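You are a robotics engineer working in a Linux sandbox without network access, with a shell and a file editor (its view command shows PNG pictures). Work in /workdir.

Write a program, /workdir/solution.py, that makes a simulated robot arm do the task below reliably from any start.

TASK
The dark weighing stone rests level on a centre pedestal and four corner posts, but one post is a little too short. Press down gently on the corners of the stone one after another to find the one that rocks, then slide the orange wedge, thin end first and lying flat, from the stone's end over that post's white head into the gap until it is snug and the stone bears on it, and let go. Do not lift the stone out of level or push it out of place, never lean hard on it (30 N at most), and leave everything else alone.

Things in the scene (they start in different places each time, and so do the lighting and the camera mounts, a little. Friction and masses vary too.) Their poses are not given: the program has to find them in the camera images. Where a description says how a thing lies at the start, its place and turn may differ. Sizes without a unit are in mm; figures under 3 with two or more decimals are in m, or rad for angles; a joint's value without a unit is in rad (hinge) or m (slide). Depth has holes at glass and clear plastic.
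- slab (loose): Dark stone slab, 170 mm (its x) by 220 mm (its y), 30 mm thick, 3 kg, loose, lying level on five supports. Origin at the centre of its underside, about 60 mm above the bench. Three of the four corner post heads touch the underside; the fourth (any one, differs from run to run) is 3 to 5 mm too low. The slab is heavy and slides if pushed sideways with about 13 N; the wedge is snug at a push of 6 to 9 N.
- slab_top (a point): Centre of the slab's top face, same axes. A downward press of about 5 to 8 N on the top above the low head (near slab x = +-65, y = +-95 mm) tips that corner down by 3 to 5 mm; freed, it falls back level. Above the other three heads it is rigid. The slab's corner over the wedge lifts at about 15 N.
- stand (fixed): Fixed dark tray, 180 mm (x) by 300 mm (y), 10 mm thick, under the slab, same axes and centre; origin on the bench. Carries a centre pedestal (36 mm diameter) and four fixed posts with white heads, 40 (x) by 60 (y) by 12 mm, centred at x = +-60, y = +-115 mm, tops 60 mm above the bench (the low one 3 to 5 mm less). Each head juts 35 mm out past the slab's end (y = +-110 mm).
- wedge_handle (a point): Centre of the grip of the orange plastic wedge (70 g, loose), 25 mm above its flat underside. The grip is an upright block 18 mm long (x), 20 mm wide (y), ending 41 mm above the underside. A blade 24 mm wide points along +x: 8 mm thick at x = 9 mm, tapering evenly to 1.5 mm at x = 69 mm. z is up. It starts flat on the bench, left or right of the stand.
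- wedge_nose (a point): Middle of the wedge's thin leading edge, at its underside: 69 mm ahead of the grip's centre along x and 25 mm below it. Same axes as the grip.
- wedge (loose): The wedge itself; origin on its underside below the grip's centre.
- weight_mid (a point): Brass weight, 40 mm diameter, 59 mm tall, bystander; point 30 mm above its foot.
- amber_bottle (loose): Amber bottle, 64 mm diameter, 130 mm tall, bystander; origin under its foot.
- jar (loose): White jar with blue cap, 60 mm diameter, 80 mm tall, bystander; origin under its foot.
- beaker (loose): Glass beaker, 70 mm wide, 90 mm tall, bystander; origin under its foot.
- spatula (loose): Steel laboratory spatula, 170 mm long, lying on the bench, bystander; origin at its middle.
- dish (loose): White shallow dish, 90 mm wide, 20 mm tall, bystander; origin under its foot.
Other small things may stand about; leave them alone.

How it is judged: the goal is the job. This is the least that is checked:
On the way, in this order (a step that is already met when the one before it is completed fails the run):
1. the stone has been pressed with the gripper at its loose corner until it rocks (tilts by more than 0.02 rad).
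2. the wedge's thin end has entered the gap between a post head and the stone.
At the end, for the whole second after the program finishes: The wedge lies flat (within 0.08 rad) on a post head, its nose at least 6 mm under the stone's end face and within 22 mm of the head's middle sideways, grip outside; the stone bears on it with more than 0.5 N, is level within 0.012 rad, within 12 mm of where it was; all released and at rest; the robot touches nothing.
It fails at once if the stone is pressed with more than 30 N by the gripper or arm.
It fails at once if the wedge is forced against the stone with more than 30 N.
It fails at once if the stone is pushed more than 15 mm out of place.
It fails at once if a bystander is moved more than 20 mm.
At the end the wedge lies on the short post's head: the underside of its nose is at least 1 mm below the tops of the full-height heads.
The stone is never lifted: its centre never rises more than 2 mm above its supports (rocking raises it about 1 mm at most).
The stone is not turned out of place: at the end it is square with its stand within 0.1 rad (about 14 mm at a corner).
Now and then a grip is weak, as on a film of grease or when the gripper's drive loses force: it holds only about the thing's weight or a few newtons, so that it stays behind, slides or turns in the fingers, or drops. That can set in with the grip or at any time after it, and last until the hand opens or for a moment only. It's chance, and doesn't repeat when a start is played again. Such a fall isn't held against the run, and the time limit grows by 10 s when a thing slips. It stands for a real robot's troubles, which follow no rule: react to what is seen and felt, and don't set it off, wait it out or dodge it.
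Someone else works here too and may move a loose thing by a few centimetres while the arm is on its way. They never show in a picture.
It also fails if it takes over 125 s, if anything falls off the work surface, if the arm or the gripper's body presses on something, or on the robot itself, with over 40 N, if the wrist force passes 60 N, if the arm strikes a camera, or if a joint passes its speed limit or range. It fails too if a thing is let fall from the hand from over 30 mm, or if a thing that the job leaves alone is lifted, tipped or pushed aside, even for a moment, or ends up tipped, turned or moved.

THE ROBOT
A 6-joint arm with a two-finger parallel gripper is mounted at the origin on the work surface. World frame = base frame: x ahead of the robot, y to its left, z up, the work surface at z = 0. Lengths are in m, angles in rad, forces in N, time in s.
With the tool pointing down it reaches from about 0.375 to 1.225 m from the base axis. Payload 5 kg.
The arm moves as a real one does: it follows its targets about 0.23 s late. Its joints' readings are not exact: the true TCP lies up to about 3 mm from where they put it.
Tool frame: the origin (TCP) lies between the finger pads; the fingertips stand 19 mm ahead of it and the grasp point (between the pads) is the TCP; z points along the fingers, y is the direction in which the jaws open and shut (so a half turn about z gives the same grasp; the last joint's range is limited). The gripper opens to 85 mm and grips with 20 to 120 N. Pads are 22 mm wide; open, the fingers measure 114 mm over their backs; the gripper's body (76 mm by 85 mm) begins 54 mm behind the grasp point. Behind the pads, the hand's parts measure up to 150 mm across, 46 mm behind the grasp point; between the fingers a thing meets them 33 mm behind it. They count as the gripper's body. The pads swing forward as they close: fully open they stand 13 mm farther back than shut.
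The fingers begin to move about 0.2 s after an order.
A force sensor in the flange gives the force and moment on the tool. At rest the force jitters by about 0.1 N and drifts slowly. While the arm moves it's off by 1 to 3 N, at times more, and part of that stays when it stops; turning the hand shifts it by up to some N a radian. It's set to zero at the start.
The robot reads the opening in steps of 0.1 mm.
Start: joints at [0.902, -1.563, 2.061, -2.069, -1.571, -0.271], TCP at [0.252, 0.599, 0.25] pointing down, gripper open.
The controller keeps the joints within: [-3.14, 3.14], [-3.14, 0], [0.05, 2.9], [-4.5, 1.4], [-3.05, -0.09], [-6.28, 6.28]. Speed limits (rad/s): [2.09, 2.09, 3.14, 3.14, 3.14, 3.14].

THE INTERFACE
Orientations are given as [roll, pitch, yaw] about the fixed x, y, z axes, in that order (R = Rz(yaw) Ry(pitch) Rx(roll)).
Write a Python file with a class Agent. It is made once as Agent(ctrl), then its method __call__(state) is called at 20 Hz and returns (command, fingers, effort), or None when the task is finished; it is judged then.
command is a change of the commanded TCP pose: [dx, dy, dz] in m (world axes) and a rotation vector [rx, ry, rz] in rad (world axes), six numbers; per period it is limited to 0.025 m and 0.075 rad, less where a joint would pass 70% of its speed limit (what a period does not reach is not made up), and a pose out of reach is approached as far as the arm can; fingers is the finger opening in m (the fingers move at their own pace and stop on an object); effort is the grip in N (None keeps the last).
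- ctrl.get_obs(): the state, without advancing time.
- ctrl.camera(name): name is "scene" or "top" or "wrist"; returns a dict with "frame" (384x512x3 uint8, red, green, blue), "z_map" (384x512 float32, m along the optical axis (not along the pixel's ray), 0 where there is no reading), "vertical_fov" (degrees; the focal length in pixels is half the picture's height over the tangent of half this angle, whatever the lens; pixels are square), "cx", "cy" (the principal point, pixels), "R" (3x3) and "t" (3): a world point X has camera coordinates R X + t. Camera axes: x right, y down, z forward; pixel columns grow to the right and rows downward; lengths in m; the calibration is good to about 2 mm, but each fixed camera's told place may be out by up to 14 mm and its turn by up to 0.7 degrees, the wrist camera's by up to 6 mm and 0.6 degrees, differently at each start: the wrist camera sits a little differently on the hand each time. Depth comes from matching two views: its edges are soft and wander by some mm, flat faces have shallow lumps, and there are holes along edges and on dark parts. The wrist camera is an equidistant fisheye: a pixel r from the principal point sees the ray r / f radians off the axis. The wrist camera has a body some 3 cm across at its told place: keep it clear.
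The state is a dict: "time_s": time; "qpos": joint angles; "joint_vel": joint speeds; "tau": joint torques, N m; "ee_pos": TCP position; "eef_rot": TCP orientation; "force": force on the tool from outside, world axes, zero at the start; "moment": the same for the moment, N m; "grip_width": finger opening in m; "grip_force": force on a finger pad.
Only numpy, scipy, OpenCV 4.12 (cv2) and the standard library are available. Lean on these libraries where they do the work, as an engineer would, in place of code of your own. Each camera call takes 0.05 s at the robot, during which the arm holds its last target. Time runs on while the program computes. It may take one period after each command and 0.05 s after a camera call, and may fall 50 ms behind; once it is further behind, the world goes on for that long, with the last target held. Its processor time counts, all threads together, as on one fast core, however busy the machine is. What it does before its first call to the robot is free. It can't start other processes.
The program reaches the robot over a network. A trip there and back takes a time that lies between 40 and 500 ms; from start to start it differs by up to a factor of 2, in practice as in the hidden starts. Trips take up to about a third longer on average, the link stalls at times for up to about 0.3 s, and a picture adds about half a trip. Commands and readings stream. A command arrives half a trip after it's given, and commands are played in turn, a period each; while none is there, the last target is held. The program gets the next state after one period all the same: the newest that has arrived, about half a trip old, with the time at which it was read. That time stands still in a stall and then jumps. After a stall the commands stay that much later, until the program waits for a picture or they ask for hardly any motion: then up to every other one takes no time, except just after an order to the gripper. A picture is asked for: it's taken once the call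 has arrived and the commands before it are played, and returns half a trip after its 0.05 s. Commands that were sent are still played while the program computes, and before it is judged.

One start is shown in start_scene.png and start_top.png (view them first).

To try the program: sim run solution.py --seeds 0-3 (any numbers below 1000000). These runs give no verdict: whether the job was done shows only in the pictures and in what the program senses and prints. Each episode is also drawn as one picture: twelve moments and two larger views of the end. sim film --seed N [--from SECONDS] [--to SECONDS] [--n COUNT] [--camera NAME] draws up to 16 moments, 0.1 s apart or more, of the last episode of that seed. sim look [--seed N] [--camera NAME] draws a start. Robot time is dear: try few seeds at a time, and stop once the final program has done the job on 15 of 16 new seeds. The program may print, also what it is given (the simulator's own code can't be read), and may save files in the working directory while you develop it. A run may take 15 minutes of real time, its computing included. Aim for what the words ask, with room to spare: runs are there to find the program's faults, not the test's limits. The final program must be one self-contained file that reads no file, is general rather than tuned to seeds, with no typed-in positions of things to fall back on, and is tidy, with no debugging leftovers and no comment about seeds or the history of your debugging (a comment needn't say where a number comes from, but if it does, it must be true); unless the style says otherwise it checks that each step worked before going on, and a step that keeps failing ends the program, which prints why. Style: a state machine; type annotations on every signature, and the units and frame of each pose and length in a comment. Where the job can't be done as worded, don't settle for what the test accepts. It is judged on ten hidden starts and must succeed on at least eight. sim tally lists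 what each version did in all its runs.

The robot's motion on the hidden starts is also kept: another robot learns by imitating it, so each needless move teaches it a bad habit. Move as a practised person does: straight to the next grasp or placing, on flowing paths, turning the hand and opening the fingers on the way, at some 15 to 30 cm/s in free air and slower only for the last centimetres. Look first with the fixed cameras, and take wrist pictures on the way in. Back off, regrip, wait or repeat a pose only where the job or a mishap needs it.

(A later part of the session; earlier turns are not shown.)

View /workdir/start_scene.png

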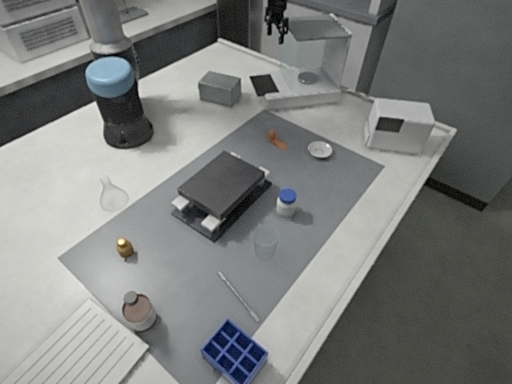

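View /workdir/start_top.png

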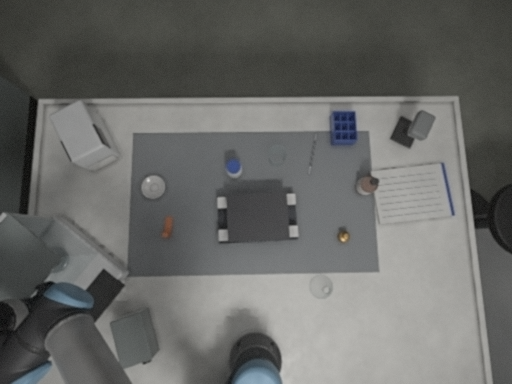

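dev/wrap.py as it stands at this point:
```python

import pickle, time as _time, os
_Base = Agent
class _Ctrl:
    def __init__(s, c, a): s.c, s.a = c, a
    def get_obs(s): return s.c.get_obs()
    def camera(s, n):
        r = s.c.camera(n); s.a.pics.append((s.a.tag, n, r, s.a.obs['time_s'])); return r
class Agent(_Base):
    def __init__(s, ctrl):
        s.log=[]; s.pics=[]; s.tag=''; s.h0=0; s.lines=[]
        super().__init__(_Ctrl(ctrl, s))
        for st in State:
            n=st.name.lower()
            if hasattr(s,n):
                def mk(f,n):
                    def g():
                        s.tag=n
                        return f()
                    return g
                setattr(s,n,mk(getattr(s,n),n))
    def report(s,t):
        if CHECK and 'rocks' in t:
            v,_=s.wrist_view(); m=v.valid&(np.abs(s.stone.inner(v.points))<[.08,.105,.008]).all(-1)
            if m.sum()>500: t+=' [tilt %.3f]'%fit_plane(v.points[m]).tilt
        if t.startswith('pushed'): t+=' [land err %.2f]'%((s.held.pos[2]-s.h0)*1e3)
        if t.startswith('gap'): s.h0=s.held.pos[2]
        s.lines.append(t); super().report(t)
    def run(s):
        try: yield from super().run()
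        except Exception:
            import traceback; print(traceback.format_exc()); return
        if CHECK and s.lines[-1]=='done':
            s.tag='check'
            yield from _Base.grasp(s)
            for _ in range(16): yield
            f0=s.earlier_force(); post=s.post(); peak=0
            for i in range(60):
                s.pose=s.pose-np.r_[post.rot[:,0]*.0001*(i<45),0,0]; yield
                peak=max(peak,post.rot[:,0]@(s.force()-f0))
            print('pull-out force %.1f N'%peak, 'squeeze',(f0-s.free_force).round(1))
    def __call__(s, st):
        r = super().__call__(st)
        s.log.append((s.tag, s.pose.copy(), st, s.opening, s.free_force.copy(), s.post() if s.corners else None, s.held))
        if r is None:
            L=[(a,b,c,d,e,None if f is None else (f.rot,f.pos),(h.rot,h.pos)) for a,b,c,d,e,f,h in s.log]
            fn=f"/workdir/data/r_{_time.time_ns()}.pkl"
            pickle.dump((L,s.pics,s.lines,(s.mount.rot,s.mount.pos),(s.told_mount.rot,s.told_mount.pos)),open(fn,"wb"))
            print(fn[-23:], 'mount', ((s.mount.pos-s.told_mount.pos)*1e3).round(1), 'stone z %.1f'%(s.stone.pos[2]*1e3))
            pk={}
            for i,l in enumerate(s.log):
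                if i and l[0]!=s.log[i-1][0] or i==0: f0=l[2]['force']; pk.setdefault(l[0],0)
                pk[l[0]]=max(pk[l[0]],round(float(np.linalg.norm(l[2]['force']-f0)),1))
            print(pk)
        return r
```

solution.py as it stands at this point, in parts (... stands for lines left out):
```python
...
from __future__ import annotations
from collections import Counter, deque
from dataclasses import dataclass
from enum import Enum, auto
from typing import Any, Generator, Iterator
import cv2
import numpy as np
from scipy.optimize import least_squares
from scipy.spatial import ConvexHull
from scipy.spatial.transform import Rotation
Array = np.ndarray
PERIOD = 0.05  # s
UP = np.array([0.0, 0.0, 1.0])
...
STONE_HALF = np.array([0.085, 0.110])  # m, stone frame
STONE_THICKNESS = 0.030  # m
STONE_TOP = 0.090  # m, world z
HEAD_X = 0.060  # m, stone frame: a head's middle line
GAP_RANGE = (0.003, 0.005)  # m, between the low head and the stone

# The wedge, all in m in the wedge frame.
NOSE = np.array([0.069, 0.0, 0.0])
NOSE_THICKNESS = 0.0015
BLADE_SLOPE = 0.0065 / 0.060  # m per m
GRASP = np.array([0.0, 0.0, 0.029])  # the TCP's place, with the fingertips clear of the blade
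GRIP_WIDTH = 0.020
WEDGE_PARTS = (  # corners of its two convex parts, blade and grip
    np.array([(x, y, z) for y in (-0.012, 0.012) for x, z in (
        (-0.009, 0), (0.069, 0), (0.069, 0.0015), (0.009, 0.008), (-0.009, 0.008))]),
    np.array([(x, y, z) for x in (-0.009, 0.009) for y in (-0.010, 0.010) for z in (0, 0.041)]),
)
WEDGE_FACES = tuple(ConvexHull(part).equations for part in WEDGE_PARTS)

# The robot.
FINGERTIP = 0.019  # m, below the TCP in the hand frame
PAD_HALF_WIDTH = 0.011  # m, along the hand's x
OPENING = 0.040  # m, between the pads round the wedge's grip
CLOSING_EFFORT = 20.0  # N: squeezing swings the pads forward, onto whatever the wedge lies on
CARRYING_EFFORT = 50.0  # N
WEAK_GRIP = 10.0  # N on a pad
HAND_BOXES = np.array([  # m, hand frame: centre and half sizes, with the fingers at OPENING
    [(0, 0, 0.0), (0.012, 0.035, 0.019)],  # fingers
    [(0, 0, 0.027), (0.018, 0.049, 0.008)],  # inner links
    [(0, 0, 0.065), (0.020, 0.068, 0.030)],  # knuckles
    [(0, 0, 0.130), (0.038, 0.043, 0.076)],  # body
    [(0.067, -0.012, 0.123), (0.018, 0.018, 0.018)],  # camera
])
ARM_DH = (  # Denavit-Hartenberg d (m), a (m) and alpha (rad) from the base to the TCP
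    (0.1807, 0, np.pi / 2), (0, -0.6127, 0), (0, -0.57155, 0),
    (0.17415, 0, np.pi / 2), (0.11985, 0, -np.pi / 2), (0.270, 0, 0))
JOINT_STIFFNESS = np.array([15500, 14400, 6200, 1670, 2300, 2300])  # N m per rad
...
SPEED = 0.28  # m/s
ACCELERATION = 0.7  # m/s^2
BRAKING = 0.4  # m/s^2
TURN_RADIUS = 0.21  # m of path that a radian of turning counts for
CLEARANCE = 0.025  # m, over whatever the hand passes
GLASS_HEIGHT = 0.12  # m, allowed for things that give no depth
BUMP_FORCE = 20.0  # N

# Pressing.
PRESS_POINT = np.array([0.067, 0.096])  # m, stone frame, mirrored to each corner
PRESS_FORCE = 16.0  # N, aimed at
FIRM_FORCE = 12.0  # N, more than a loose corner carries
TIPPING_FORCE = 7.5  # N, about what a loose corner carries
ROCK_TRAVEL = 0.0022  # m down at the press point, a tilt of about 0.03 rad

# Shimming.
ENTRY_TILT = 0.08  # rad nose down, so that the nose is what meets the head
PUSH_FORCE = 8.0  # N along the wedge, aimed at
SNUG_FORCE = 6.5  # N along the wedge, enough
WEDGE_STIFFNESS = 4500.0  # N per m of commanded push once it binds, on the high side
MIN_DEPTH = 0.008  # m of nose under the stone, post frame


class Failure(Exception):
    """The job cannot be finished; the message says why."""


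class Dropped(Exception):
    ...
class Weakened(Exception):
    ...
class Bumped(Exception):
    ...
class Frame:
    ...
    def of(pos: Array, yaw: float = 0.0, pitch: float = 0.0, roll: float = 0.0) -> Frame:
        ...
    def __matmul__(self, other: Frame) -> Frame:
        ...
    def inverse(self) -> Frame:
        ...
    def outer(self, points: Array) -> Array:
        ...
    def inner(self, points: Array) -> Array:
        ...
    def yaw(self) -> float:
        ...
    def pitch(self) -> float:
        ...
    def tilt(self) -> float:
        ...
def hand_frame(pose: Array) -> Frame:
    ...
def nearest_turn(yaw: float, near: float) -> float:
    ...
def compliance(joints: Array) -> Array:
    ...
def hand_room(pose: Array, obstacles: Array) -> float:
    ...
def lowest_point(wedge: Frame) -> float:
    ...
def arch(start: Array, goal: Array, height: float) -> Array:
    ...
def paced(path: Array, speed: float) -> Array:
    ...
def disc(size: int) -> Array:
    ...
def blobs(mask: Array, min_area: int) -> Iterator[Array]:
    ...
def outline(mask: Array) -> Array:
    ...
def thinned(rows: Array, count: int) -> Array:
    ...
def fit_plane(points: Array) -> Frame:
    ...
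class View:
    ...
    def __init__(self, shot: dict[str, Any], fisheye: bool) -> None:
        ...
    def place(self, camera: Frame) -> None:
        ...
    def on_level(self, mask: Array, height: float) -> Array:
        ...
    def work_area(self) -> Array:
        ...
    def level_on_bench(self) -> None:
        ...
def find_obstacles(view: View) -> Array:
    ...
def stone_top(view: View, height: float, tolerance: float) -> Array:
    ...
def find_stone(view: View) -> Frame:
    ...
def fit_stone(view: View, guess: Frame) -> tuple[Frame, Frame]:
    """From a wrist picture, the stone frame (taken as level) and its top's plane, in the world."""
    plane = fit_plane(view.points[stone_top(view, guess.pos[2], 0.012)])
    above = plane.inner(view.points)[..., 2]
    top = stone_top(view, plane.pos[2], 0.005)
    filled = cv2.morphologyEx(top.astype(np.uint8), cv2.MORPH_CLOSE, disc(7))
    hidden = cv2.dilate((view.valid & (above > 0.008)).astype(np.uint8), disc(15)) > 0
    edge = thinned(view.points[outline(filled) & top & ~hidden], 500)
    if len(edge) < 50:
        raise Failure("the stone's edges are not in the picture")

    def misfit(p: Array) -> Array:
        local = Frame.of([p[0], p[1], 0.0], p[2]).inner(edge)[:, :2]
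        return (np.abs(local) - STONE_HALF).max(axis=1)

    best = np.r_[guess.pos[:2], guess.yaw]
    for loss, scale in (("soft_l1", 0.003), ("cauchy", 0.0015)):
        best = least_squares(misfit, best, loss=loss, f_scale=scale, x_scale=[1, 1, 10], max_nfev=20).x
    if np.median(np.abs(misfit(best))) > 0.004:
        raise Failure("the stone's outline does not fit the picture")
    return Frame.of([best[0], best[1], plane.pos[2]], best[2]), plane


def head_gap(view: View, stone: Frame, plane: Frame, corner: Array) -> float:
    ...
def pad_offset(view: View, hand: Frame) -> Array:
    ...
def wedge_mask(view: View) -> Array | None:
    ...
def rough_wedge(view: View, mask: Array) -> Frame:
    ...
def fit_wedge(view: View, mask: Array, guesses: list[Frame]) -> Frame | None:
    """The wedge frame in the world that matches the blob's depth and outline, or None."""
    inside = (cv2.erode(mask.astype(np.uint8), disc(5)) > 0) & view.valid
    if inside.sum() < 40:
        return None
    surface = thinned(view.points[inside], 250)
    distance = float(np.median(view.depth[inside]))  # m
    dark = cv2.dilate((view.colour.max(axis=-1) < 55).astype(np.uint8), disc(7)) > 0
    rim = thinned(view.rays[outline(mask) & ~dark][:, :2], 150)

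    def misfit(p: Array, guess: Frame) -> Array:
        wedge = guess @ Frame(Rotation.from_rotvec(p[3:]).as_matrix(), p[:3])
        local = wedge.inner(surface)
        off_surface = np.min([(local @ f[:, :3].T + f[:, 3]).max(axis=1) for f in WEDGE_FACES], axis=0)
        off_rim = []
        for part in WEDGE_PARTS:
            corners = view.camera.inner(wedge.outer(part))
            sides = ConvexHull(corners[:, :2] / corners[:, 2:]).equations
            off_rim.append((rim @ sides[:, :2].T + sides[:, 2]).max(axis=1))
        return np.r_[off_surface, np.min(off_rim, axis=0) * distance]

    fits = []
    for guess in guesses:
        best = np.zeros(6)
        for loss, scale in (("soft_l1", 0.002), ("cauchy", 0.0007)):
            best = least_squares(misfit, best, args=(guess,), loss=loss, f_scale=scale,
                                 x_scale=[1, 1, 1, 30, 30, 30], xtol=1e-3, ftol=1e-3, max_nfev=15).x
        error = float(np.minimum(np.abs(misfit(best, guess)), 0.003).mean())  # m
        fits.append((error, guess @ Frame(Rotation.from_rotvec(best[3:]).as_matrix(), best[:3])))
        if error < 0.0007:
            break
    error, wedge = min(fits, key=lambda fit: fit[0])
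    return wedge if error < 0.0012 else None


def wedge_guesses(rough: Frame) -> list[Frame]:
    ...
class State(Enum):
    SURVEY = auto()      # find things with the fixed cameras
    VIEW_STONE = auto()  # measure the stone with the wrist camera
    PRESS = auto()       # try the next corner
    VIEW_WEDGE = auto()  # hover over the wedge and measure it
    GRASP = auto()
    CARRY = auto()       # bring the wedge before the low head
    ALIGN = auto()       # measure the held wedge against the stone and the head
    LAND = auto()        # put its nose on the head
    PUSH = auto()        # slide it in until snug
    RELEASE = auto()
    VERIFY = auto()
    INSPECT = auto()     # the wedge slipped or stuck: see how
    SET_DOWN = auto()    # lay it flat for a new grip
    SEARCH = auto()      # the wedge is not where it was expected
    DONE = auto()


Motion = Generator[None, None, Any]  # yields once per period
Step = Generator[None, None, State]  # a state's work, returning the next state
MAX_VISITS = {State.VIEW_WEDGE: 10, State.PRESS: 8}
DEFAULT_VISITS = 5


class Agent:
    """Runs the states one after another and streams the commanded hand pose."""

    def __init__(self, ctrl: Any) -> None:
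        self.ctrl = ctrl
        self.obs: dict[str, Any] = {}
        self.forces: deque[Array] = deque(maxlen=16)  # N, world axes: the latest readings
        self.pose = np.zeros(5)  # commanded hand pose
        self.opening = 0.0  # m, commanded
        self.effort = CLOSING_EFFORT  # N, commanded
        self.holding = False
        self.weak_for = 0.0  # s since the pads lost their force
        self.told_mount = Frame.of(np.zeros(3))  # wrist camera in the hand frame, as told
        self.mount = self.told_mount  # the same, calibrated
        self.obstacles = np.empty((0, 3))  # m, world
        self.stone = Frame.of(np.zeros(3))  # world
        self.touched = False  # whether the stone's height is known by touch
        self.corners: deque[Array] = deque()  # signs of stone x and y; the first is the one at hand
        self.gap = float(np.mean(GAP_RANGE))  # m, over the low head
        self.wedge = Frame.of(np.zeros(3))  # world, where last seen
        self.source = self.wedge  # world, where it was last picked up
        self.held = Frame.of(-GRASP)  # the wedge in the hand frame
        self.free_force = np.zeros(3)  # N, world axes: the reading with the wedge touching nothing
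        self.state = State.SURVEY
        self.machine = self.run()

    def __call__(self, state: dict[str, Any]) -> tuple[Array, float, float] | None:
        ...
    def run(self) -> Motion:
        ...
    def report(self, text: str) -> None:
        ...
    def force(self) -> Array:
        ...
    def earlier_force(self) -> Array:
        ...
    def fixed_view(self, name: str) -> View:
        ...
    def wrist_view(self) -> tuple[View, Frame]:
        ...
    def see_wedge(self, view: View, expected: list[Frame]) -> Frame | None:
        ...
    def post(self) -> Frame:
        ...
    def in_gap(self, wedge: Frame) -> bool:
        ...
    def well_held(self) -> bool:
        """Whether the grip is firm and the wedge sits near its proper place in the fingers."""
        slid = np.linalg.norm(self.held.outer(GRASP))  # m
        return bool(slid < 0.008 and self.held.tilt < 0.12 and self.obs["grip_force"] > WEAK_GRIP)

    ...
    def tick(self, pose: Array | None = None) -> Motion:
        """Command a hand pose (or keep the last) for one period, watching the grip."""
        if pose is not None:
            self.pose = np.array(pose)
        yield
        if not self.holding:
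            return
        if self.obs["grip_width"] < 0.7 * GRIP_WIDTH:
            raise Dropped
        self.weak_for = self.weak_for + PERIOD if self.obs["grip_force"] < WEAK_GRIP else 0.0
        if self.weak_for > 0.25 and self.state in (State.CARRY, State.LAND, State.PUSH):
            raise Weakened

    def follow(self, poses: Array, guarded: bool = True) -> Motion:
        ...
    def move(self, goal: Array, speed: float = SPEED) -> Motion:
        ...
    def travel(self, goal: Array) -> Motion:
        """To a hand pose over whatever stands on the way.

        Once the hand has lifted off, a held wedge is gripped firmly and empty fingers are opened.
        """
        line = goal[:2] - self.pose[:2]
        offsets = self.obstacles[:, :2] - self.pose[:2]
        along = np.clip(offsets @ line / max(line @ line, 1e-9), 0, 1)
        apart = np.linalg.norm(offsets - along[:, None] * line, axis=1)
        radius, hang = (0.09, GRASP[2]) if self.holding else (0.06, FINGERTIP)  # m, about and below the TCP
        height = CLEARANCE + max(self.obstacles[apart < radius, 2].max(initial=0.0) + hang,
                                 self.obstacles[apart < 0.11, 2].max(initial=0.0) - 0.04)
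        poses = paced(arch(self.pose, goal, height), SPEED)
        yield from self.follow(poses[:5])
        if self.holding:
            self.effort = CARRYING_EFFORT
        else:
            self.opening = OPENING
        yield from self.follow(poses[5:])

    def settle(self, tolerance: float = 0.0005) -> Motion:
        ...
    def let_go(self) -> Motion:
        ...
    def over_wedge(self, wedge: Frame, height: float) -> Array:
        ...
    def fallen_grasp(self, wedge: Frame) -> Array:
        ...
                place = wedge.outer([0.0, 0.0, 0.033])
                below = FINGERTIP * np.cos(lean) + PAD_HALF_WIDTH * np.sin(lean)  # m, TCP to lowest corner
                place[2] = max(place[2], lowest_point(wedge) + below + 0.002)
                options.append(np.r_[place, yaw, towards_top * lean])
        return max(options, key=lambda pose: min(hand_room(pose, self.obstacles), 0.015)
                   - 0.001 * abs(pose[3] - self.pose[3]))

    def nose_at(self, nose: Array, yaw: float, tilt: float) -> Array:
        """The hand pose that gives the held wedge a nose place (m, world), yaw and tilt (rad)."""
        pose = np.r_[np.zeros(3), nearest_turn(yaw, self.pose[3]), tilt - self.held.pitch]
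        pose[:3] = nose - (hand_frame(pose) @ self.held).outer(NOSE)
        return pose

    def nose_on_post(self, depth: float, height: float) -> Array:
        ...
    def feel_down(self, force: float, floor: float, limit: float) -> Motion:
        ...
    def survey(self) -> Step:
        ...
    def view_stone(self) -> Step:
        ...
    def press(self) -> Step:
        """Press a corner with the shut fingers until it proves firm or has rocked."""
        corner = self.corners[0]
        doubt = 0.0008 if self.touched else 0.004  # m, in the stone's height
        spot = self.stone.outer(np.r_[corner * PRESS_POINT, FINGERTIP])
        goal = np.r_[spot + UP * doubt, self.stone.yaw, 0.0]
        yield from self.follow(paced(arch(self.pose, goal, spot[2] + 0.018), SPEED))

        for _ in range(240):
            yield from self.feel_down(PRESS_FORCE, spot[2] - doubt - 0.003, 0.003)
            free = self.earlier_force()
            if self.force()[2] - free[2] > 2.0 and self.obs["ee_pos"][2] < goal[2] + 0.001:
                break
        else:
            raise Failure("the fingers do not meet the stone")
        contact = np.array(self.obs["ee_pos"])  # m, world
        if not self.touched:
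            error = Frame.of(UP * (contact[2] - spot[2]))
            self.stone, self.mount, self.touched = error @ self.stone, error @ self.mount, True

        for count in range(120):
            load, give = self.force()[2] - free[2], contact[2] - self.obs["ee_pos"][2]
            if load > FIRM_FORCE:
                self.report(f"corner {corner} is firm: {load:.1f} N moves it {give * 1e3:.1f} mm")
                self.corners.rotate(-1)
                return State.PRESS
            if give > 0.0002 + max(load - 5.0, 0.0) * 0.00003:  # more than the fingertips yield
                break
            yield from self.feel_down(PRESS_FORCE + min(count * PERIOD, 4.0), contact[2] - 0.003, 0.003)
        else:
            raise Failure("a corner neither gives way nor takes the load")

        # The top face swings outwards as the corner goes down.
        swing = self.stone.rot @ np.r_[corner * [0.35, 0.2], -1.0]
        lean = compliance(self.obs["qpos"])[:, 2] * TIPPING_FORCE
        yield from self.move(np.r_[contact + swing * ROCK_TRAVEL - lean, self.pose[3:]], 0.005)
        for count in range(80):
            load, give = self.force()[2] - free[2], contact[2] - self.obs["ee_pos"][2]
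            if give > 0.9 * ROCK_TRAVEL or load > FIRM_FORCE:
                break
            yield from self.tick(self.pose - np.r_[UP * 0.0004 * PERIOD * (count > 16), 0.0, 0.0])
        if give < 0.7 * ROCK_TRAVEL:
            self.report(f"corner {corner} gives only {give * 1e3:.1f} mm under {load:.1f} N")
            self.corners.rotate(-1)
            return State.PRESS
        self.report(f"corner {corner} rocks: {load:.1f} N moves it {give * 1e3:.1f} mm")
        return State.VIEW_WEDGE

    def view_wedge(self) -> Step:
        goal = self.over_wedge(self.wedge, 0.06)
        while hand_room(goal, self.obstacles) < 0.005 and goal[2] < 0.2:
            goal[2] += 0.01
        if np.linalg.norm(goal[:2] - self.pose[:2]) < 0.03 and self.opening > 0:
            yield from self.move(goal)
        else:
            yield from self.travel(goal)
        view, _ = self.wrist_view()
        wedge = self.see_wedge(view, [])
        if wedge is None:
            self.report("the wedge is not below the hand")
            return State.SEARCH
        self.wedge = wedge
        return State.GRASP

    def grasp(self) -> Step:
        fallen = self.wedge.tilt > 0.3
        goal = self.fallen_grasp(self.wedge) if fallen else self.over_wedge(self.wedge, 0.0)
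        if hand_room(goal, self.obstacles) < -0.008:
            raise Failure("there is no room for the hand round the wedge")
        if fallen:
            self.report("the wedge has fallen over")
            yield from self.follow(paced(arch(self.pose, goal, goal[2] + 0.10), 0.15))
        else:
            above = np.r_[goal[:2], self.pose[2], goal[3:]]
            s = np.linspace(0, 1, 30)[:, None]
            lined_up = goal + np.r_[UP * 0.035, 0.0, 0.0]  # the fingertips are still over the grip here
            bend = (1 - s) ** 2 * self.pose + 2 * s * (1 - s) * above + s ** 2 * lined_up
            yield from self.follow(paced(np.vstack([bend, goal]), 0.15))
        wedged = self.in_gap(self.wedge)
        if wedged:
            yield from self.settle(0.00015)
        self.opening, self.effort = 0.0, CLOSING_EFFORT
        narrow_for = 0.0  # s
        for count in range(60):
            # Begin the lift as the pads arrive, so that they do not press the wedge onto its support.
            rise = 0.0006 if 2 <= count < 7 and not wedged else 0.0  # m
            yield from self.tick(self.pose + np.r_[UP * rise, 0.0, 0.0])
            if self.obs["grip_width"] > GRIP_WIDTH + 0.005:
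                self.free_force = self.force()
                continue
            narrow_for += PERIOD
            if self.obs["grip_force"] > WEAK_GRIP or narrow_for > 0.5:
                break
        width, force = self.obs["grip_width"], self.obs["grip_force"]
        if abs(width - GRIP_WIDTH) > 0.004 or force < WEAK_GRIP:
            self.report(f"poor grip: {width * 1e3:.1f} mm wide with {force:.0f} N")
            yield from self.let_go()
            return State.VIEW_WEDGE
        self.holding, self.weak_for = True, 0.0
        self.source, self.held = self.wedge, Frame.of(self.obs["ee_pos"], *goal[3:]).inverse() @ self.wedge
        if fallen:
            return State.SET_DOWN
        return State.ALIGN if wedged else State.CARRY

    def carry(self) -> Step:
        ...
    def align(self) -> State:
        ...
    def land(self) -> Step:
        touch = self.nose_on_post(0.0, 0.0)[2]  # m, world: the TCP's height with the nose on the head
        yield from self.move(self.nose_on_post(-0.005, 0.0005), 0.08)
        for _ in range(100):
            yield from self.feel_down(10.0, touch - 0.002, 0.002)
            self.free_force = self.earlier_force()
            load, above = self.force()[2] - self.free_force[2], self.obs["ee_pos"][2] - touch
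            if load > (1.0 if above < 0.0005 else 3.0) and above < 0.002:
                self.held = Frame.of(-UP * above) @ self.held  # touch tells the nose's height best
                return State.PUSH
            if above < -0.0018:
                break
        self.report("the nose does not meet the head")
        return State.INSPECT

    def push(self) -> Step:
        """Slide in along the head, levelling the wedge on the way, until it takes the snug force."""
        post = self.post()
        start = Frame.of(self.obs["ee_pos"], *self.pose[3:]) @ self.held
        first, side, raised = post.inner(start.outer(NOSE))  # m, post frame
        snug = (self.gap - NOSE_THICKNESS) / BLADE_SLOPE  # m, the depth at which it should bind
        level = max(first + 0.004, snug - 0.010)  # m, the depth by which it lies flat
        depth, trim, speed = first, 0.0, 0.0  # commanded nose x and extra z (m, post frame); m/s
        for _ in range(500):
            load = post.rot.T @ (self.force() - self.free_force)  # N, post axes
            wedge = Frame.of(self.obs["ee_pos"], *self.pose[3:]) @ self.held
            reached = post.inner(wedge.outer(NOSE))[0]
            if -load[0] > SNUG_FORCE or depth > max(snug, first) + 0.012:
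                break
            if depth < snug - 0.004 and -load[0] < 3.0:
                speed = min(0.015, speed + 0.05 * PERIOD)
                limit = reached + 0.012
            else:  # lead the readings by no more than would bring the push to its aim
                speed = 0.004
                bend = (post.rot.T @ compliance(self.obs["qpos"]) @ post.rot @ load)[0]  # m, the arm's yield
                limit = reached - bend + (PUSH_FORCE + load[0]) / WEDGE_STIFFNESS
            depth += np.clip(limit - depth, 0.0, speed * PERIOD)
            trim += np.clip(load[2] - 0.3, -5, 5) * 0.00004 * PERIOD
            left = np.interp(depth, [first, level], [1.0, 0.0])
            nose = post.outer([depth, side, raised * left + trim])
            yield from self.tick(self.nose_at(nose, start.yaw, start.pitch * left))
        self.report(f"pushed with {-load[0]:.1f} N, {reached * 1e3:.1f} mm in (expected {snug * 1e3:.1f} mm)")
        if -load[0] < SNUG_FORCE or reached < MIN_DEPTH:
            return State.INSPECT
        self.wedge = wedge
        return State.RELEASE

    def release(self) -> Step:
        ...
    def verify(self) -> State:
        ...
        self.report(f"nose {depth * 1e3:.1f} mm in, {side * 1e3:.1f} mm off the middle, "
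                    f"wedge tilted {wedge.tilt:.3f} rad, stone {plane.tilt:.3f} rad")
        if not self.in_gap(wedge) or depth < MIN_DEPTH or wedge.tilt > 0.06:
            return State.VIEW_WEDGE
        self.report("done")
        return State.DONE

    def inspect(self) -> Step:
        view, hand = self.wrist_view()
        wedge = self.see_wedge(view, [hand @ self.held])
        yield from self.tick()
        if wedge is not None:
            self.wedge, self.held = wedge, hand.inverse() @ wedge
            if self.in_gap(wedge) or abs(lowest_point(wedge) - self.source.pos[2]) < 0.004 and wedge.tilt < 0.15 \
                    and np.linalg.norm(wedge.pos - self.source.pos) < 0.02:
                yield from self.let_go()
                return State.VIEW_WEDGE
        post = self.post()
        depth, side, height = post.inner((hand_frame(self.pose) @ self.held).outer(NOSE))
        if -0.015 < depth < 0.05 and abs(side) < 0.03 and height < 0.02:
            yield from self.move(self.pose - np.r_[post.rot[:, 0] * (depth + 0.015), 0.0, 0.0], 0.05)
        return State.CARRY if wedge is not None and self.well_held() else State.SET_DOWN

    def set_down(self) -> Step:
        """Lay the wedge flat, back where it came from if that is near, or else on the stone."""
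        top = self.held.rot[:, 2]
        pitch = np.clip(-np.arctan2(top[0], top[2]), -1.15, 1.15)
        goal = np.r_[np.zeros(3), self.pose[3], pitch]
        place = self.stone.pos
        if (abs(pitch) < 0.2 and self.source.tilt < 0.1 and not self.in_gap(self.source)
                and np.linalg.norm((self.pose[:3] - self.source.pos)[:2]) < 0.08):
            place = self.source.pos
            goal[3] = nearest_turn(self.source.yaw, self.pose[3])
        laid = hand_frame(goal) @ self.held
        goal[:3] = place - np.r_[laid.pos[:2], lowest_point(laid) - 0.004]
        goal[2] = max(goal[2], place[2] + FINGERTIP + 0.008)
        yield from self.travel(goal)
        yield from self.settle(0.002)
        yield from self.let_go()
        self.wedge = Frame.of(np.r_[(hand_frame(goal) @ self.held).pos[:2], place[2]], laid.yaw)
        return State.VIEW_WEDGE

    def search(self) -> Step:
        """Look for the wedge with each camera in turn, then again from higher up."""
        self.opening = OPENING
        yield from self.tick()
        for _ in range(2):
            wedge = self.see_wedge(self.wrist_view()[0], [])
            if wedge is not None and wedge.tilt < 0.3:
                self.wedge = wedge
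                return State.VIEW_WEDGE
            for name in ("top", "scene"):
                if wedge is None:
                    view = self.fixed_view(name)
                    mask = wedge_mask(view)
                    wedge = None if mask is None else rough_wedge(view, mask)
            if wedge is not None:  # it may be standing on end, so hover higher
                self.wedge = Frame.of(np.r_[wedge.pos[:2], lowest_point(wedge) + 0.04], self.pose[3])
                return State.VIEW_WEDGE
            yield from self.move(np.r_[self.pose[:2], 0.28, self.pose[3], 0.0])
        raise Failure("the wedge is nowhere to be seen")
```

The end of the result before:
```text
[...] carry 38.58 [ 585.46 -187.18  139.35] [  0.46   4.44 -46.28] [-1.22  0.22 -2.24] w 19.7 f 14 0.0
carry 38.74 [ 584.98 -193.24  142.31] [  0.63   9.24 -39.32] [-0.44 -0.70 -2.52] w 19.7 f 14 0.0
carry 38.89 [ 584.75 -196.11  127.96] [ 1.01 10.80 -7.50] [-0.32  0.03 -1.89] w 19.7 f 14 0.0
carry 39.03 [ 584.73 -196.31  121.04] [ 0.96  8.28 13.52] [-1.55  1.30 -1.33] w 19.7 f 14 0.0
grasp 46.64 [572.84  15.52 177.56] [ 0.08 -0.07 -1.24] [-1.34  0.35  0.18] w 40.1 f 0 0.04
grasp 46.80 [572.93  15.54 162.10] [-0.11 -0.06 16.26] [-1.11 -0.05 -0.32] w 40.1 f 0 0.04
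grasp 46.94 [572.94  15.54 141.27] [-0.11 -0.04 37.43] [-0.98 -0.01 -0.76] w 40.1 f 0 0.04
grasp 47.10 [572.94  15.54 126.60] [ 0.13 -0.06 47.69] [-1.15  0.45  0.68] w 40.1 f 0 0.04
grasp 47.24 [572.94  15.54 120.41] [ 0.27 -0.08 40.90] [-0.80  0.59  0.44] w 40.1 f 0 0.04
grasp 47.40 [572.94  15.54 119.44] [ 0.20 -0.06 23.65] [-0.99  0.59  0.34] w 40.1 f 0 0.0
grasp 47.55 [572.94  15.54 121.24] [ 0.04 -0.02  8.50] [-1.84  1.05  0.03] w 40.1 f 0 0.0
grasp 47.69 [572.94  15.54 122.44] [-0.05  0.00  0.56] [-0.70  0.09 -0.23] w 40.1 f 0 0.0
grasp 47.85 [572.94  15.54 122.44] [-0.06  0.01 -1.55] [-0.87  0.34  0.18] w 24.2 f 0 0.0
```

```bash
cd /workdir; python3 - <<'E'
s=open('solution.py').read()
def rep(a,b):
    global s
    assert s.count(a)==1,(s.count(a),a)
    s=s.replace(a,b)
def between(a,b,new):
    global s
    i=s.index(a); j=s.index(b,i) if b else len(s)
    s=s[:i]+new+s[j:]
rep("ROCK_TRAVEL = 0.0022","ROCK_TRAVEL = 0.0027")
rep("WEAK_GRIP = 10.0  # N on a pad","WEAK_SHARE = 0.75  # of the proper pad force, below which a grip is weak")
rep("PUSH_FORCE = 8.0","PUSH_FORCE = 8.8"); rep("WEDGE_STIFFNESS = 4500.0","WEDGE_STIFFNESS = 4200.0")
rep("depth < snug - 0.004 and","depth < snug - 0.002 and"); rep("max(snug, first) + 0.012","max(snug, first) + 0.010")
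rep("doubt = 0.0008 if self.touched else 0.004","doubt = 0.0008 if self.touched else 0.0045")
rep('''        self.weak_for = self.weak_for + PERIOD if self.obs["grip_force"] < WEAK_GRIP else 0.0
        if self.weak_for > 0.25 and''','''        self.pad_force = max(self.pad_force, min(self.obs["grip_force"], self.effort))
        self.weak_for = self.weak_for + PERIOD if self.obs["grip_force"] < WEAK_SHARE * self.pad_force else 0.0
        if self.weak_for > 0.18 and''')
rep('''        self.weak_for = 0.0  # s since''','''        self.pad_force = 0.0  # N, the most that the present grip has had
        self.weak_for = 0.0  # s since''')
rep('''        return bool(slid < 0.008 and self.held.tilt < 0.12 and self.obs["grip_force"] > WEAK_GRIP)''','''        return bool(slid < 0.008 and self.held.tilt < 0.12 and self.obs["grip_force"] > WEAK_SHARE * self.effort)''')
rep('''self.obs["grip_force"] > WEAK_GRIP or narrow_for''','''self.obs["grip_force"] > WEAK_SHARE * self.effort or narrow_for''')
rep("or force < WEAK_GRIP:","or force < WEAK_SHARE * self.effort:")
rep("self.holding, self.weak_for = True, 0.0","self.holding, self.pad_force, self.weak_for = True, self.effort, 0.0")
rep('''                self.held = Frame.of(-UP * above) @ self.held  # touch tells the nose's height best
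''','''                above += load / NOSE_STIFFNESS
                self.held = Frame.of(-UP * above) @ self.held  # touch tells the nose's height best
''')
rep("MIN_DEPTH =","NOSE_STIFFNESS = 5000.0  # N per m, of the held wedge's nose against the head\nMIN_DEPTH =")
rep('''        radius, hang = (0.09, GRASP[2]) if self.holding else (0.06, FINGERTIP)  # m, about and below the TCP
''','''        radius, hang = 0.06, FINGERTIP  # m, about and below the TCP
        if self.holding:
            radius = 0.09
            hang = max(pose[2] - lowest_point(hand_frame(pose) @ self.held) for pose in (self.pose, goal))
''')
between("    def inspect(","    def search(",'''    def inspect(self) -> Step:
        view, hand = self.wrist_view()
        wedge = self.see_wedge(view, [hand @ self.held])
        yield from self.tick()
        if wedge is not None:
            self.wedge, self.held = wedge, hand.inverse() @ wedge
            stayed_behind = np.linalg.norm(wedge.pos - self.source.pos) < 0.005
            if stayed_behind or self.in_gap(wedge):
                yield from self.let_go()
                return State.VIEW_WEDGE
        post = self.post()
        depth, side, height = post.inner((hand_frame(self.pose) @ self.held).outer(NOSE))
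        if -0.015 < depth < 0.05 and abs(side) < 0.03 and height < 0.015:
            yield from self.move(self.pose - np.r_[post.rot[:, 0] * (depth + 0.015), 0.0, 0.0], 0.05)
            return State.SET_DOWN
        return State.CARRY if wedge is not None and self.well_held() else State.SET_DOWN

    def set_down(self) -> Step:
        """Lay the wedge flat, back where it came from if that is near, or else on the stone."""
        place = self.source.pos  # m, world
        goal = self.laid_at(place, self.source.yaw)
        if (self.source.tilt > 0.1 or self.in_gap(self.source) or hand_room(goal, self.obstacles) < 0.005
                or np.linalg.norm((self.pose[:3] - place)[:2]) > np.linalg.norm((self.pose[:3] - self.stone.pos)[:2])):
            place = self.stone.pos
            goal = self.laid_at(place, self.pose[3])
        # Had it dropped on the way, the shut fingers would strike its grip: make sure of it from just above.
        yield from self.travel(np.r_[goal[:2], max(goal[2], place[2] + GRIP_HEIGHT + FINGERTIP + 0.004), goal[3:]])
        yield from self.settle(0.004)
        yield from self.move(goal, 0.1)
        yield from self.settle(0.003)
        yield from self.let_go()
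        laid = hand_frame(goal) @ self.held
        self.wedge = Frame.of(np.r_[laid.pos[:2], place[2]], laid.yaw)
        return State.VIEW_WEDGE

''')
rep('''    def nose_at(''','''    def laid_at(self, place: Array, yaw: float) -> Array:
        """The hand pose at a yaw (rad, world) that holds the wedge flat just over a place (m, world)."""
        top = self.held.rot[:, 2]
        pitch = np.clip(-np.arctan2(top[0], top[2]), -1.15, 1.15)
        pose = np.r_[np.zeros(3), nearest_turn(yaw, self.pose[3]), pitch]
        wedge = hand_frame(pose) @ self.held
        pose[:3] = place - np.r_[wedge.pos[:2], min(lowest_point(wedge) - 0.002, -FINGERTIP - 0.008)]
        return pose

    def nose_at(''')
rep("GRIP_WIDTH = 0.020\n","GRIP_WIDTH = 0.020\nGRIP_HEIGHT = 0.041\n")
rep("for z in (0, 0.041)]","for z in (0, GRIP_HEIGHT)]")
rep("DEFAULT_VISITS = 5","DEFAULT_VISITS = 6")
open('solution.py','w').write(s)
s=open('dev/wrap.py').read()
s=s.replace("        if t.startswith('gap')","        if t.startswith('nose'): t+=' [fit %.2f]'%(LASTERR[0]*1e3)\n        if t.startswith('gap')")
open('dev/wrap.py','w').write(s)
E
cat > dev/go.sh <<'E'
cd /workdir; (echo ""; sed 's/^    return wedge if error < /    LASTERR[0]=error\n&/' solution.py; echo "CHECK=${CHECK:-0}; LASTERR=[0]"; cat dev/wrap.py; [ -n "$EXTRA" ] && cat $EXTRA) > dev/_w.py; sim run dev/_w.py --seeds $1 | grep -v drawn
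E
cat > dev/trig.py <<'E'
import pickle,glob,sys,numpy as np
sys.path.insert(0,'.')
from solution import *
np.set_printoptions(precision=3,suppress=True)
L,pics,*_=pickle.load(open(glob.glob(f'data/r_*{sys.argv[1]}*')[0],'rb'));t=float(sys.argv[2])
v=View(pics[0][2],False);v.level_on_bench();w=rough_wedge(v,wedge_mask(v))
l=min(L,key=lambda l:abs(l[2]['time_s']-t));print(l[0],l[2]['ee_pos']-w.pos,np.linalg.norm(l[2]['ee_pos']-w.pos))
E
python3 dev/trig.py 4575905959227 17.3; python3 dev/trig.py 4690809430088 13.2; CHECK=1 bash dev/go.sh 6-9
```

```text
view_wedge [ 0.03  -0.154  0.146] 0.21420120297452439
press [-0.075 -0.265  0.132] 0.3050869244418756
seed 6: ran (35.49 s, 0.05 s of it while the program computed)
  peaks (forces smoothed over 0.04 s; joint_speed as a share of its limit): {'wrist_N': 14.01, 'joint_speed': 0.43}
  printed:
      8.0 s  corner [-1.  1.] is firm: 12.2 N moves it 0.1 mm
     10.6 s  corner [1. 1.] is firm: 12.4 N moves it 0.1 mm
     14.4 s  corner [ 1. -1.] rocks: 6.3 N moves it 2.5 mm [tilt 0.034]
     19.9 s  gap 3.3 mm; the wedge sits 2.5 mm and 0.000 rad off in the fingers
     26.7 s  pushed with 6.9 N, 22.6 mm in (expected 16.8 mm) [land err 0.29]
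     27.8 s  nose 23.0 mm in, -2.1 mm off the middle, wedge tilted 0.009 rad, stone 0.004 rad [fit 0.65]
     27.8 s  done
    pull-out force 9.1 N squeeze [-2.5  0.3  3.4]
    1799214845939634072.pkl mount [-0.2  2.4 -7. ] stone z 89.9
    {'survey': 0, 'view_stone': 7.0, 'press': 14.9, 'view_wedge': 8.7, 'grasp': 3.3, 'carry': 3.7, 'land': 2.3, 'push': 6.5, 'release': 8.1, 'check': 10.9}
seed 7: ran (36.93 s)
  peaks (forces smoothed over 0.04 s; joint_speed as a share of its limit): {'wrist_N': 13.43, 'joint_speed': 0.44}
  printed:
      8.5 s  corner [-1.  1.] is firm: 12.2 N moves it 0.1 mm
     12.4 s  corner [1. 1.] rocks: 6.6 N moves it 2.5 mm [tilt 0.034]
     21.3 s  gap 5.0 mm; the wedge sits 1.5 mm and 0.001 rad off in the fingers
     27.8 s  pushed with 6.9 N, 33.9 mm in (expected 32.3 mm) [land err -0.46]
     29.1 s  nose 33.1 mm in, -2.7 mm off the middle, wedge tilted 0.029 rad, stone 0.006 rad [fit 0.69]
     29.1 s  done
    pull-out force 5.4 N squeeze [ 0.9 -0.1  0.2]
    1799214847451436272.pkl mount [ 0.6 -2.   0.9] stone z 91.9
    {'survey': 0, 'view_stone': 5.1, 'press': 14.6, 'view_wedge': 9.6, 'grasp': 1.9, 'carry': 7.3, 'land': 2.5, 'push': 7.0, 'release': 8.6, 'check': 5.9}
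seed 8: ran (42.8 s)
  peaks (forces smoothed over 0.04 s; joint_speed as a share of its limit): {'wrist_N': 13.96, 'joint_speed': 0.41}; upsets: ['wedge was moved 16 mm at 21.5 s']
  printed:
      9.5 s  corner [-1. -1.] is firm: 12.2 N moves it 0.1 mm
     12.5 s  corner [ 1. -1.] is firm: 12.5 N moves it 0.1 mm
     15.8 s  corner [1. 1.] is firm: 12.1 N moves it 0.1 mm
     19.7 s  corner [-1.  1.] rocks: 6.9 N moves it 2.5 mm [tilt 0.030]
     25.8 s  gap 3.9 mm; the wedge sits 2.2 mm and -0.002 rad off in the fingers
     33.5 s  pushed with 6.6 N, 26.8 mm in (expected 22.3 mm) [land err 0.24]
     34.7 s  nose 26.9 mm in, -1.7 mm off the middle, wedge tilted 0.009 rad, stone 0.004 rad [fit 0.62]
     34.7 s  done
    pull-out force 5.8 N squeeze [0.6 0.5 0.1]
    1799214852272638505.pkl mount [ 1.6 -3.  -2. ] stone z 91.0
    {'survey': 0, 'view_stone': 7.1, 'press': 14.0, 'view_wedge': 8.8, 'grasp': 2.1, 'carry': 5.8, 'land': 2.2, 'push': 6.6, 'release': 7.1, 'check': 6.4}
seed 9: ran (33.51 s)
  peaks (forces smoothed over 0.04 s; joint_speed as a share of its limit): {'wrist_N': 16.23, 'joint_speed': 0.38}; upsets: ['wedge was moved 22 mm at 11.9 s']
  printed:
      9.7 s  corner [-1. -1.] rocks: 6.2 N moves it 2.5 mm [tilt 0.031]
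     17.3 s  gap 3.2 mm; the wedge sits 1.9 mm and -0.000 rad off in the fingers
     24.1 s  pushed with 6.7 N, 18.6 mm in (expected 15.6 mm) [land err 0.31]
     25.4 s  nose 18.7 mm in, 0.6 mm off the middle, wedge tilted 0.007 rad, stone 0.004 rad [fit 0.64]
     25.4 s  done
    pull-out force 13.8 N squeeze [-2.5  0.6  4.1]
    1799214847756536114.pkl mount [ 1.2  2.  -3.2] stone z 90.8
    {'survey': 0, 'view_stone': 5.9, 'press': 7.5, 'view_wedge': 8.6, 'grasp': 2.3, 'carry': 4.0, 'land': 2.9, 'push': 6.6, 'release': 7.4, 'check': 16.9}
4 run
```

```bash
cd /workdir; python3 dev/trig.py 4852272638505 21.5; python3 dev/trig.py 4847756536114 11.9; cat > dev/off2.py <<'E'
import pickle,glob,sys,numpy as np,time
src=open('solution.py').read().replace("    return wedge if error <","    ERR.append([round(f[0]*1e3,2) for f in fits])\n    return wedge if error <").replace("if error < 0.0007:","if error < 0.0:")
import types;M=types.ModuleType('m');sys.modules['m']=M;M.ERR=[];exec(src,M.__dict__);globals().update(M.__dict__)
np.set_printoptions(precision=4,suppress=True,linewidth=160)
for fn in sorted(glob.glob('data/r_*'))[-int(sys.argv[1]):]:
    L,pics,lines,m,tm=pickle.load(open(fn,'rb'));m=Frame(*m);tm=Frame(*tm);print(fn)
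    for tag,n,c,t in pics:
        if n!='wrist' or tag in('survey','view_stone','press'):continue
        v=View(c,True);v.place(v.camera@tm.inverse()@m);k=wedge_mask(v)
        if k is None:print(tag,'none');continue
        t0=time.process_time();w=fit_wedge(v,k,wedge_guesses(rough_wedge(v,k)));print(' ',tag,M.ERR[-1],'%.2fs'%(time.process_time()-t0),end=' ')
        if tag in('align','verify'):
            pl=fit_plane(v.points[stone_top(v,.091,.012)]);print(pl.rot[:2,2],end='')
        print()
E
OMP_NUM_THREADS=1 python3 dev/off2.py 7
```

```text
view_wedge [ 0.036 -0.127  0.144] 0.1959063624346606
view_wedge [-0.031 -0.15   0.146] 0.21187343231614977
data/r_1799214688690653755.pkl
  view_wedge [0.47, 1.04, 0.79, 0.47, 1.85, 1.72, 1.02, 1.91, 0.47, 1.99, 1.67, 2.13] 0.29s 
  align [0.53, 2.21, 1.7, 1.94, 1.84, 1.9, 1.16, 1.95, 0.53, 2.17, 1.52, 2.21] 0.30s [-0.0022  0.0009]
  verify [0.66, 1.58, 1.12, 1.28, 1.86, 1.89, 1.78, 1.73, 0.66, 1.97, 1.19, 1.69] 0.29s [-0.0034  0.0012]
data/r_1799214690809430088.pkl
  view_wedge [0.52, 1.56, 0.52, 0.52, 2.18, 1.76, 1.1, 1.84, 0.52, 1.69, 1.55, 1.06] 0.27s 
  align [0.48, 2.44, 0.48, 0.48, 1.88, 2.15, 1.14, 1.48, 0.48, 2.24, 1.51, 2.45] 0.28s [-0.0021  0.0049]
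  verify [0.69, 1.54, 1.51, 1.7, 1.66, 1.67, 1.79, 1.8, 1.28, 1.81, 1.35, 1.54] 0.29s [-0.0017 -0.004 ]
data/r_1799214697168352619.pkl
  view_wedge [0.52, 1.68, 0.52, 0.83, 1.77, 1.78, 1.06, 1.92, 0.52, 2.05, 1.69, 1.28] 0.26s 
  align [0.5, 2.41, 0.5, 0.5, 1.83, 2.09, 1.08, 1.94, 0.97, 2.25, 1.56, 2.39] 0.28s [-0.0022  0.0021]
  inspect [0.49, 2.37, 0.49, 0.49, 1.84, 2.04, 1.12, 1.9, 0.49, 2.29, 1.56, 2.36] 0.28s 
  align [0.49, 2.41, 0.5, 0.94, 1.88, 2.1, 1.12, 1.92, 0.49, 2.32, 1.53, 2.41] 0.27s [-0.0021  0.0021]
  inspect [0.47, 1.34, 0.47, 0.47, 1.92, 1.94, 1.08, 1.93, 0.47, 2.31, 1.54, 1.59] 0.29s 
  align [0.49, 2.4, 0.49, 0.49, 1.82, 2.11, 1.18, 1.6, 0.97, 2.18, 1.51, 1.56] 0.30s [0.0004 0.0078]
  inspect [0.49, 1.63, 0.48, 0.49, 1.82, 2.1, 1.7, 1.71, 0.92, 2.29, 1.58, 2.4] 0.28s 
  align [0.49, 2.36, 0.49, 0.49, 1.84, 2.14, 1.11, 2.06, 0.49, 2.28, 1.54, 2.37] 0.28s [-0.0006  0.0038]
  inspect [0.49, 2.09, 0.49, 0.49, 2.09, 2.11, 1.09, 1.87, 0.49, 2.31, 1.57, 2.16] 0.27s 
  align [0.5, 1.32, 0.5, 0.5, 1.81, 2.08, 1.74, 2.05, 0.5, 2.28, 1.51, 2.09] 0.29s [-0.0012  0.0037]
  inspect [0.52, 1.55, 0.53, 0.52, 1.83, 1.97, 1.77, 1.8, 0.88, 2.26, 1.63, 1.77] 0.28s 
  view_wedge [0.51, 1.57, 0.51, 0.51, 1.81, 1.57, 1.24, 1.94, 0.91, 1.99, 1.57, 1.99] 0.30s 
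data/r_1799214845939634072.pkl
  view_wedge [0.54, 1.66, 0.54, 0.54, 1.81, 1.77, 1.07, 2.01, 0.54, 2.03, 1.65, 1.25] 0.28s 
  align [0.55, 2.36, 0.55, 0.55, 2.11, 2.02, 1.13, 1.95, 0.95, 2.31, 1.6, 2.35] 0.27s [-0.0023  0.0014]
  verify [0.65, 1.6, 1.43, 1.42, 2.0, 1.5, 1.59, 1.95, 1.22, 1.8, 1.31, 1.6] 0.22s [-0.0027  0.002 ]
data/r_1799214847451436272.pkl
  view_wedge [0.54, 1.56, 1.14, 0.54, 1.66, 1.91, 1.14, 2.03, 0.87, 2.05, 1.59, 1.17] 0.31s 
  align [0.41, 2.34, 1.09, 0.41, 1.9, 1.97, 1.09, 2.19, 0.41, 2.28, 1.52, 2.33] 0.28s [-0.0039 -0.0044]
  verify [1.41, 1.28, 1.69, 1.71, 1.84, 1.63, 1.59, 1.65, 1.56, 1.53, 1.52, 1.28] 0.26s [-0.003  -0.0035]
data/r_1799214847756536114.pkl
  view_wedge [0.57, 1.69, 0.57, 0.57, 1.73, 1.96, 1.19, 1.98, 0.57, 2.04, 1.68, 1.16] 0.28s 
  align [0.62, 2.16, 0.62, 0.62, 1.87, 1.82, 1.89, 1.97, 1.02, 2.26, 1.64, 2.18] 0.28s [-0.0022  0.0024]
  verify [0.64, 1.64, 1.24, 1.3, 1.97, 1.77, 1.74, 1.65, 0.64, 1.97, 1.51, 1.64] 0.28s [-0.0027  0.0018]
data/r_1799214852272638505.pkl
  view_wedge [0.54, 1.6, 1.07, 0.54, 2.15, 2.03, 1.07, 1.43, 0.86, 2.01, 1.65, 1.45] 0.32s 
  align [0.48, 2.32, 1.19, 1.94, 1.82, 1.83, 1.19, 1.89, 1.04, 2.24, 1.6, 2.29] 0.28s [-0.0043 -0.0026]
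  verify [0.62, 1.75, 1.76, 1.55, 1.74, 1.81, 1.65, 1.5, 1.19, 1.59, 1.28, 1.5] 0.28s [-0.003 -0.003]
```

```bash
cd /workdir; python3 - <<'E'
s=open('solution.py').read()
def rep(a,b):
    global s
    assert s.count(a)==1,(s.count(a),a)
    s=s.replace(a,b)
rep("    plane = fit_plane(view.points[stone_top(view, guess.pos[2], 0.012)])\n","""    within = (np.abs(guess.inner(view.points)[..., :2]) < STONE_HALF - 0.008).all(axis=-1)
    plane = fit_plane(view.points[stone_top(view, guess.pos[2], 0.012) & within])
""")
rep("if error < 0.0007:","if error < 0.00072:"); rep("error < 0.0012 else","error < 0.0011 else")
rep('''        wedge = self.see_wedge(view, [])
        if wedge is None:
            self.report("the wedge is not''','''        wedge = self.see_wedge(view, [self.wedge] if self.in_gap(self.wedge) else [])
        if wedge is None:
            self.report("the wedge is not''')
open('solution.py','w').write(s)
E
sed -i 's/"if error < 0.0007:"/"if error < 0.00072:"/; s/pl=fit_plane(v.points\[stone_top(v,.091,.012)\])/P=Frame(*L[-1][5]);q=P.inner(v.points);pl=fit_plane(v.points[stone_top(v,.091,.012)\&(q[...,0]>.008)])/' dev/off2.py; python3 dev/off2.py 7 | grep -E 'data|align|verify' | sed 's/\[[^]]*\]//'
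cat > dev/inj.py <<'E'
_A2=Agent
class Agent(_A2):
    n=0; fired=0; loose=False; over=False
    def __call__(s,st):
        if MODE!='drop' and s.loose and not s.over: st=dict(st,grip_force=s.effort*1.1)
        r=super().__call__(st)
        if r is None: return r
        if s.tag==TAG: s.n+=1
        if MODE=='drop':
            if s.n>=AT and s.fired<5:
                s.fired+=1; return r[0],0.026,r[2]
        else:
            if s.n>=AT and not s.over: s.loose=True
            if s.loose and r[1]>0.03: s.over=True
            if s.loose and not s.over: return r[0],WIDTH,r[2]
        return r
E
inj(){ (echo "MODE='$1';TAG='$2';AT=$3;WIDTH=${5:-0}"; cat dev/inj.py) > dev/_x.py; EXTRA=dev/_x.py bash dev/go.sh $4; }
inj drop carry 16 9; inj drop carry 28 5; inj loose push 10 9 0.0199
```

```text
data/r_1799214688690653755.pkl
  align  0.60s [-0.0028  0.001 ]
  verify  0.58s [-0.0045  0.0034]
data/r_1799214690809430088.pkl
  align  0.61s [-0.0027 -0.0018]
  verify  0.61s [-0.0018 -0.0041]
data/r_1799214697168352619.pkl
  align  0.61s [0.0033 0.0191]
  align  0.59s [0.0005 0.0131]
  align  0.62s [0.0047 0.0243]
  align  0.60s [0.0039 0.016 ]
  align  0.60s [0.0027 0.0165]
data/r_1799214845939634072.pkl
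  align  0.59s [0.0022 0.0178]
  verify  0.52s [-0.0032  0.0026]
data/r_1799214847451436272.pkl
  align  0.59s [-0.0052 -0.0106]
  verify  0.56s [-0.0033 -0.0041]
data/r_1799214847756536114.pkl
  align  0.61s [-0.002   0.0067]
  verify  0.59s [-0.003   0.0023]
data/r_1799214852272638505.pkl
  align  0.60s [-0.0046 -0.0279]
  verify  0.57s [-0.0031 -0.0025]
seed 9: ran (32.84 s, 0.36 s of it while the program computed)
  peaks (forces smoothed over 0.04 s; joint_speed as a share of its limit): {'wrist_N': 8.4, 'joint_speed': 0.4}; upsets: ['wedge was moved 22 mm at 11.4 s']
  printed:
      9.8 s  corner [-1. -1.] rocks: 6.3 N moves it 2.5 mm
     15.4 s  the grip has gone weak
     15.9 s  the wedge left the fingers
     22.7 s  gap 3.4 mm; the wedge sits 1.9 mm and 0.003 rad off in the fingers
     29.6 s  pushed with 6.6 N, 18.6 mm in (expected 17.5 mm) [land err 0.31]
     30.9 s  nose 18.1 mm in, 1.0 mm off the middle, wedge tilted 0.012 rad, stone 0.004 rad [fit 0.62]
     30.9 s  done
    1799214941912777992.pkl mount [ 1.2  2.  -3.3] stone z 90.8
    {'survey': 0, 'view_stone': 5.9, 'press': 7.6, 'view_wedge': 9.3, 'grasp': 3.2, 'carry': 4.2, 'inspect': 0, 'search': 0, 'land': 2.5, 'push': 5.9, 'release': 7.8, 'verify': 0}
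1 run
seed 5: ran (34.44 s, 0.05 s of it while the program computed)
  peaks (forces smoothed over 0.04 s; joint_speed as a share of its limit): {'wrist_N': 9.17, 'joint_speed': 0.36}
  printed:
     10.3 s  corner [-1. -1.] rocks: 6.5 N moves it 2.5 mm
     16.4 s  the grip has gone weak
     17.1 s  the wedge left the fingers
     21.3 s  the grip has gone weak
     23.5 s  gap 4.2 mm; the wedge sits 3.1 mm and 0.053 rad off in the fingers
     31.1 s  pushed with 7.0 N, 27.3 mm in (expected 25.1 mm) [land err 0.25]
     32.4 s  nose 27.1 mm in, -0.3 mm off the middle, wedge tilted 0.003 rad, stone 0.006 rad [fit 0.71]
     32.4 s  done
    1799214966837925846.pkl mount [-3.8  1.4  2.4] stone z 91.5
    {'survey': 0, 'view_stone': 5.2, 'press': 7.6, 'view_wedge': 8.9, 'grasp': 2.9, 'carry': 8.8, 'inspect': 0, 'search': 0, 'land': 2.3, 'push': 6.6, 'release': 7.6, 'verify': 0}
1 run
seed 9: ran (27.04 s)
  peaks (forces smoothed over 0.04 s; joint_speed as a share of its limit): {'wrist_N': 8.4, 'joint_speed': 0.38}; upsets: ['wedge was moved 22 mm at 11.4 s']
  printed:
      9.8 s  corner [-1. -1.] rocks: 6.3 N moves it 2.5 mm
     16.9 s  gap 3.3 mm; the wedge sits 2.1 mm and 0.002 rad off in the fingers
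     23.9 s  pushed with 6.6 N, 19.1 mm in (expected 16.4 mm) [land err 0.42]
     25.1 s  nose 17.9 mm in, 0.7 mm off the middle, wedge tilted 0.005 rad, stone 0.004 rad [fit 0.64]
     25.1 s  done
    1799214984954430476.pkl mount [ 1.2  2.  -3.3] stone z 90.8
    {'survey': 0, 'view_stone': 5.9, 'press': 7.6, 'view_wedge': 9.3, 'grasp': 2.9, 'carry': 5.7, 'land': 2.4, 'push': 6.0, 'release': 7.6, 'verify': 0}
1 run
```

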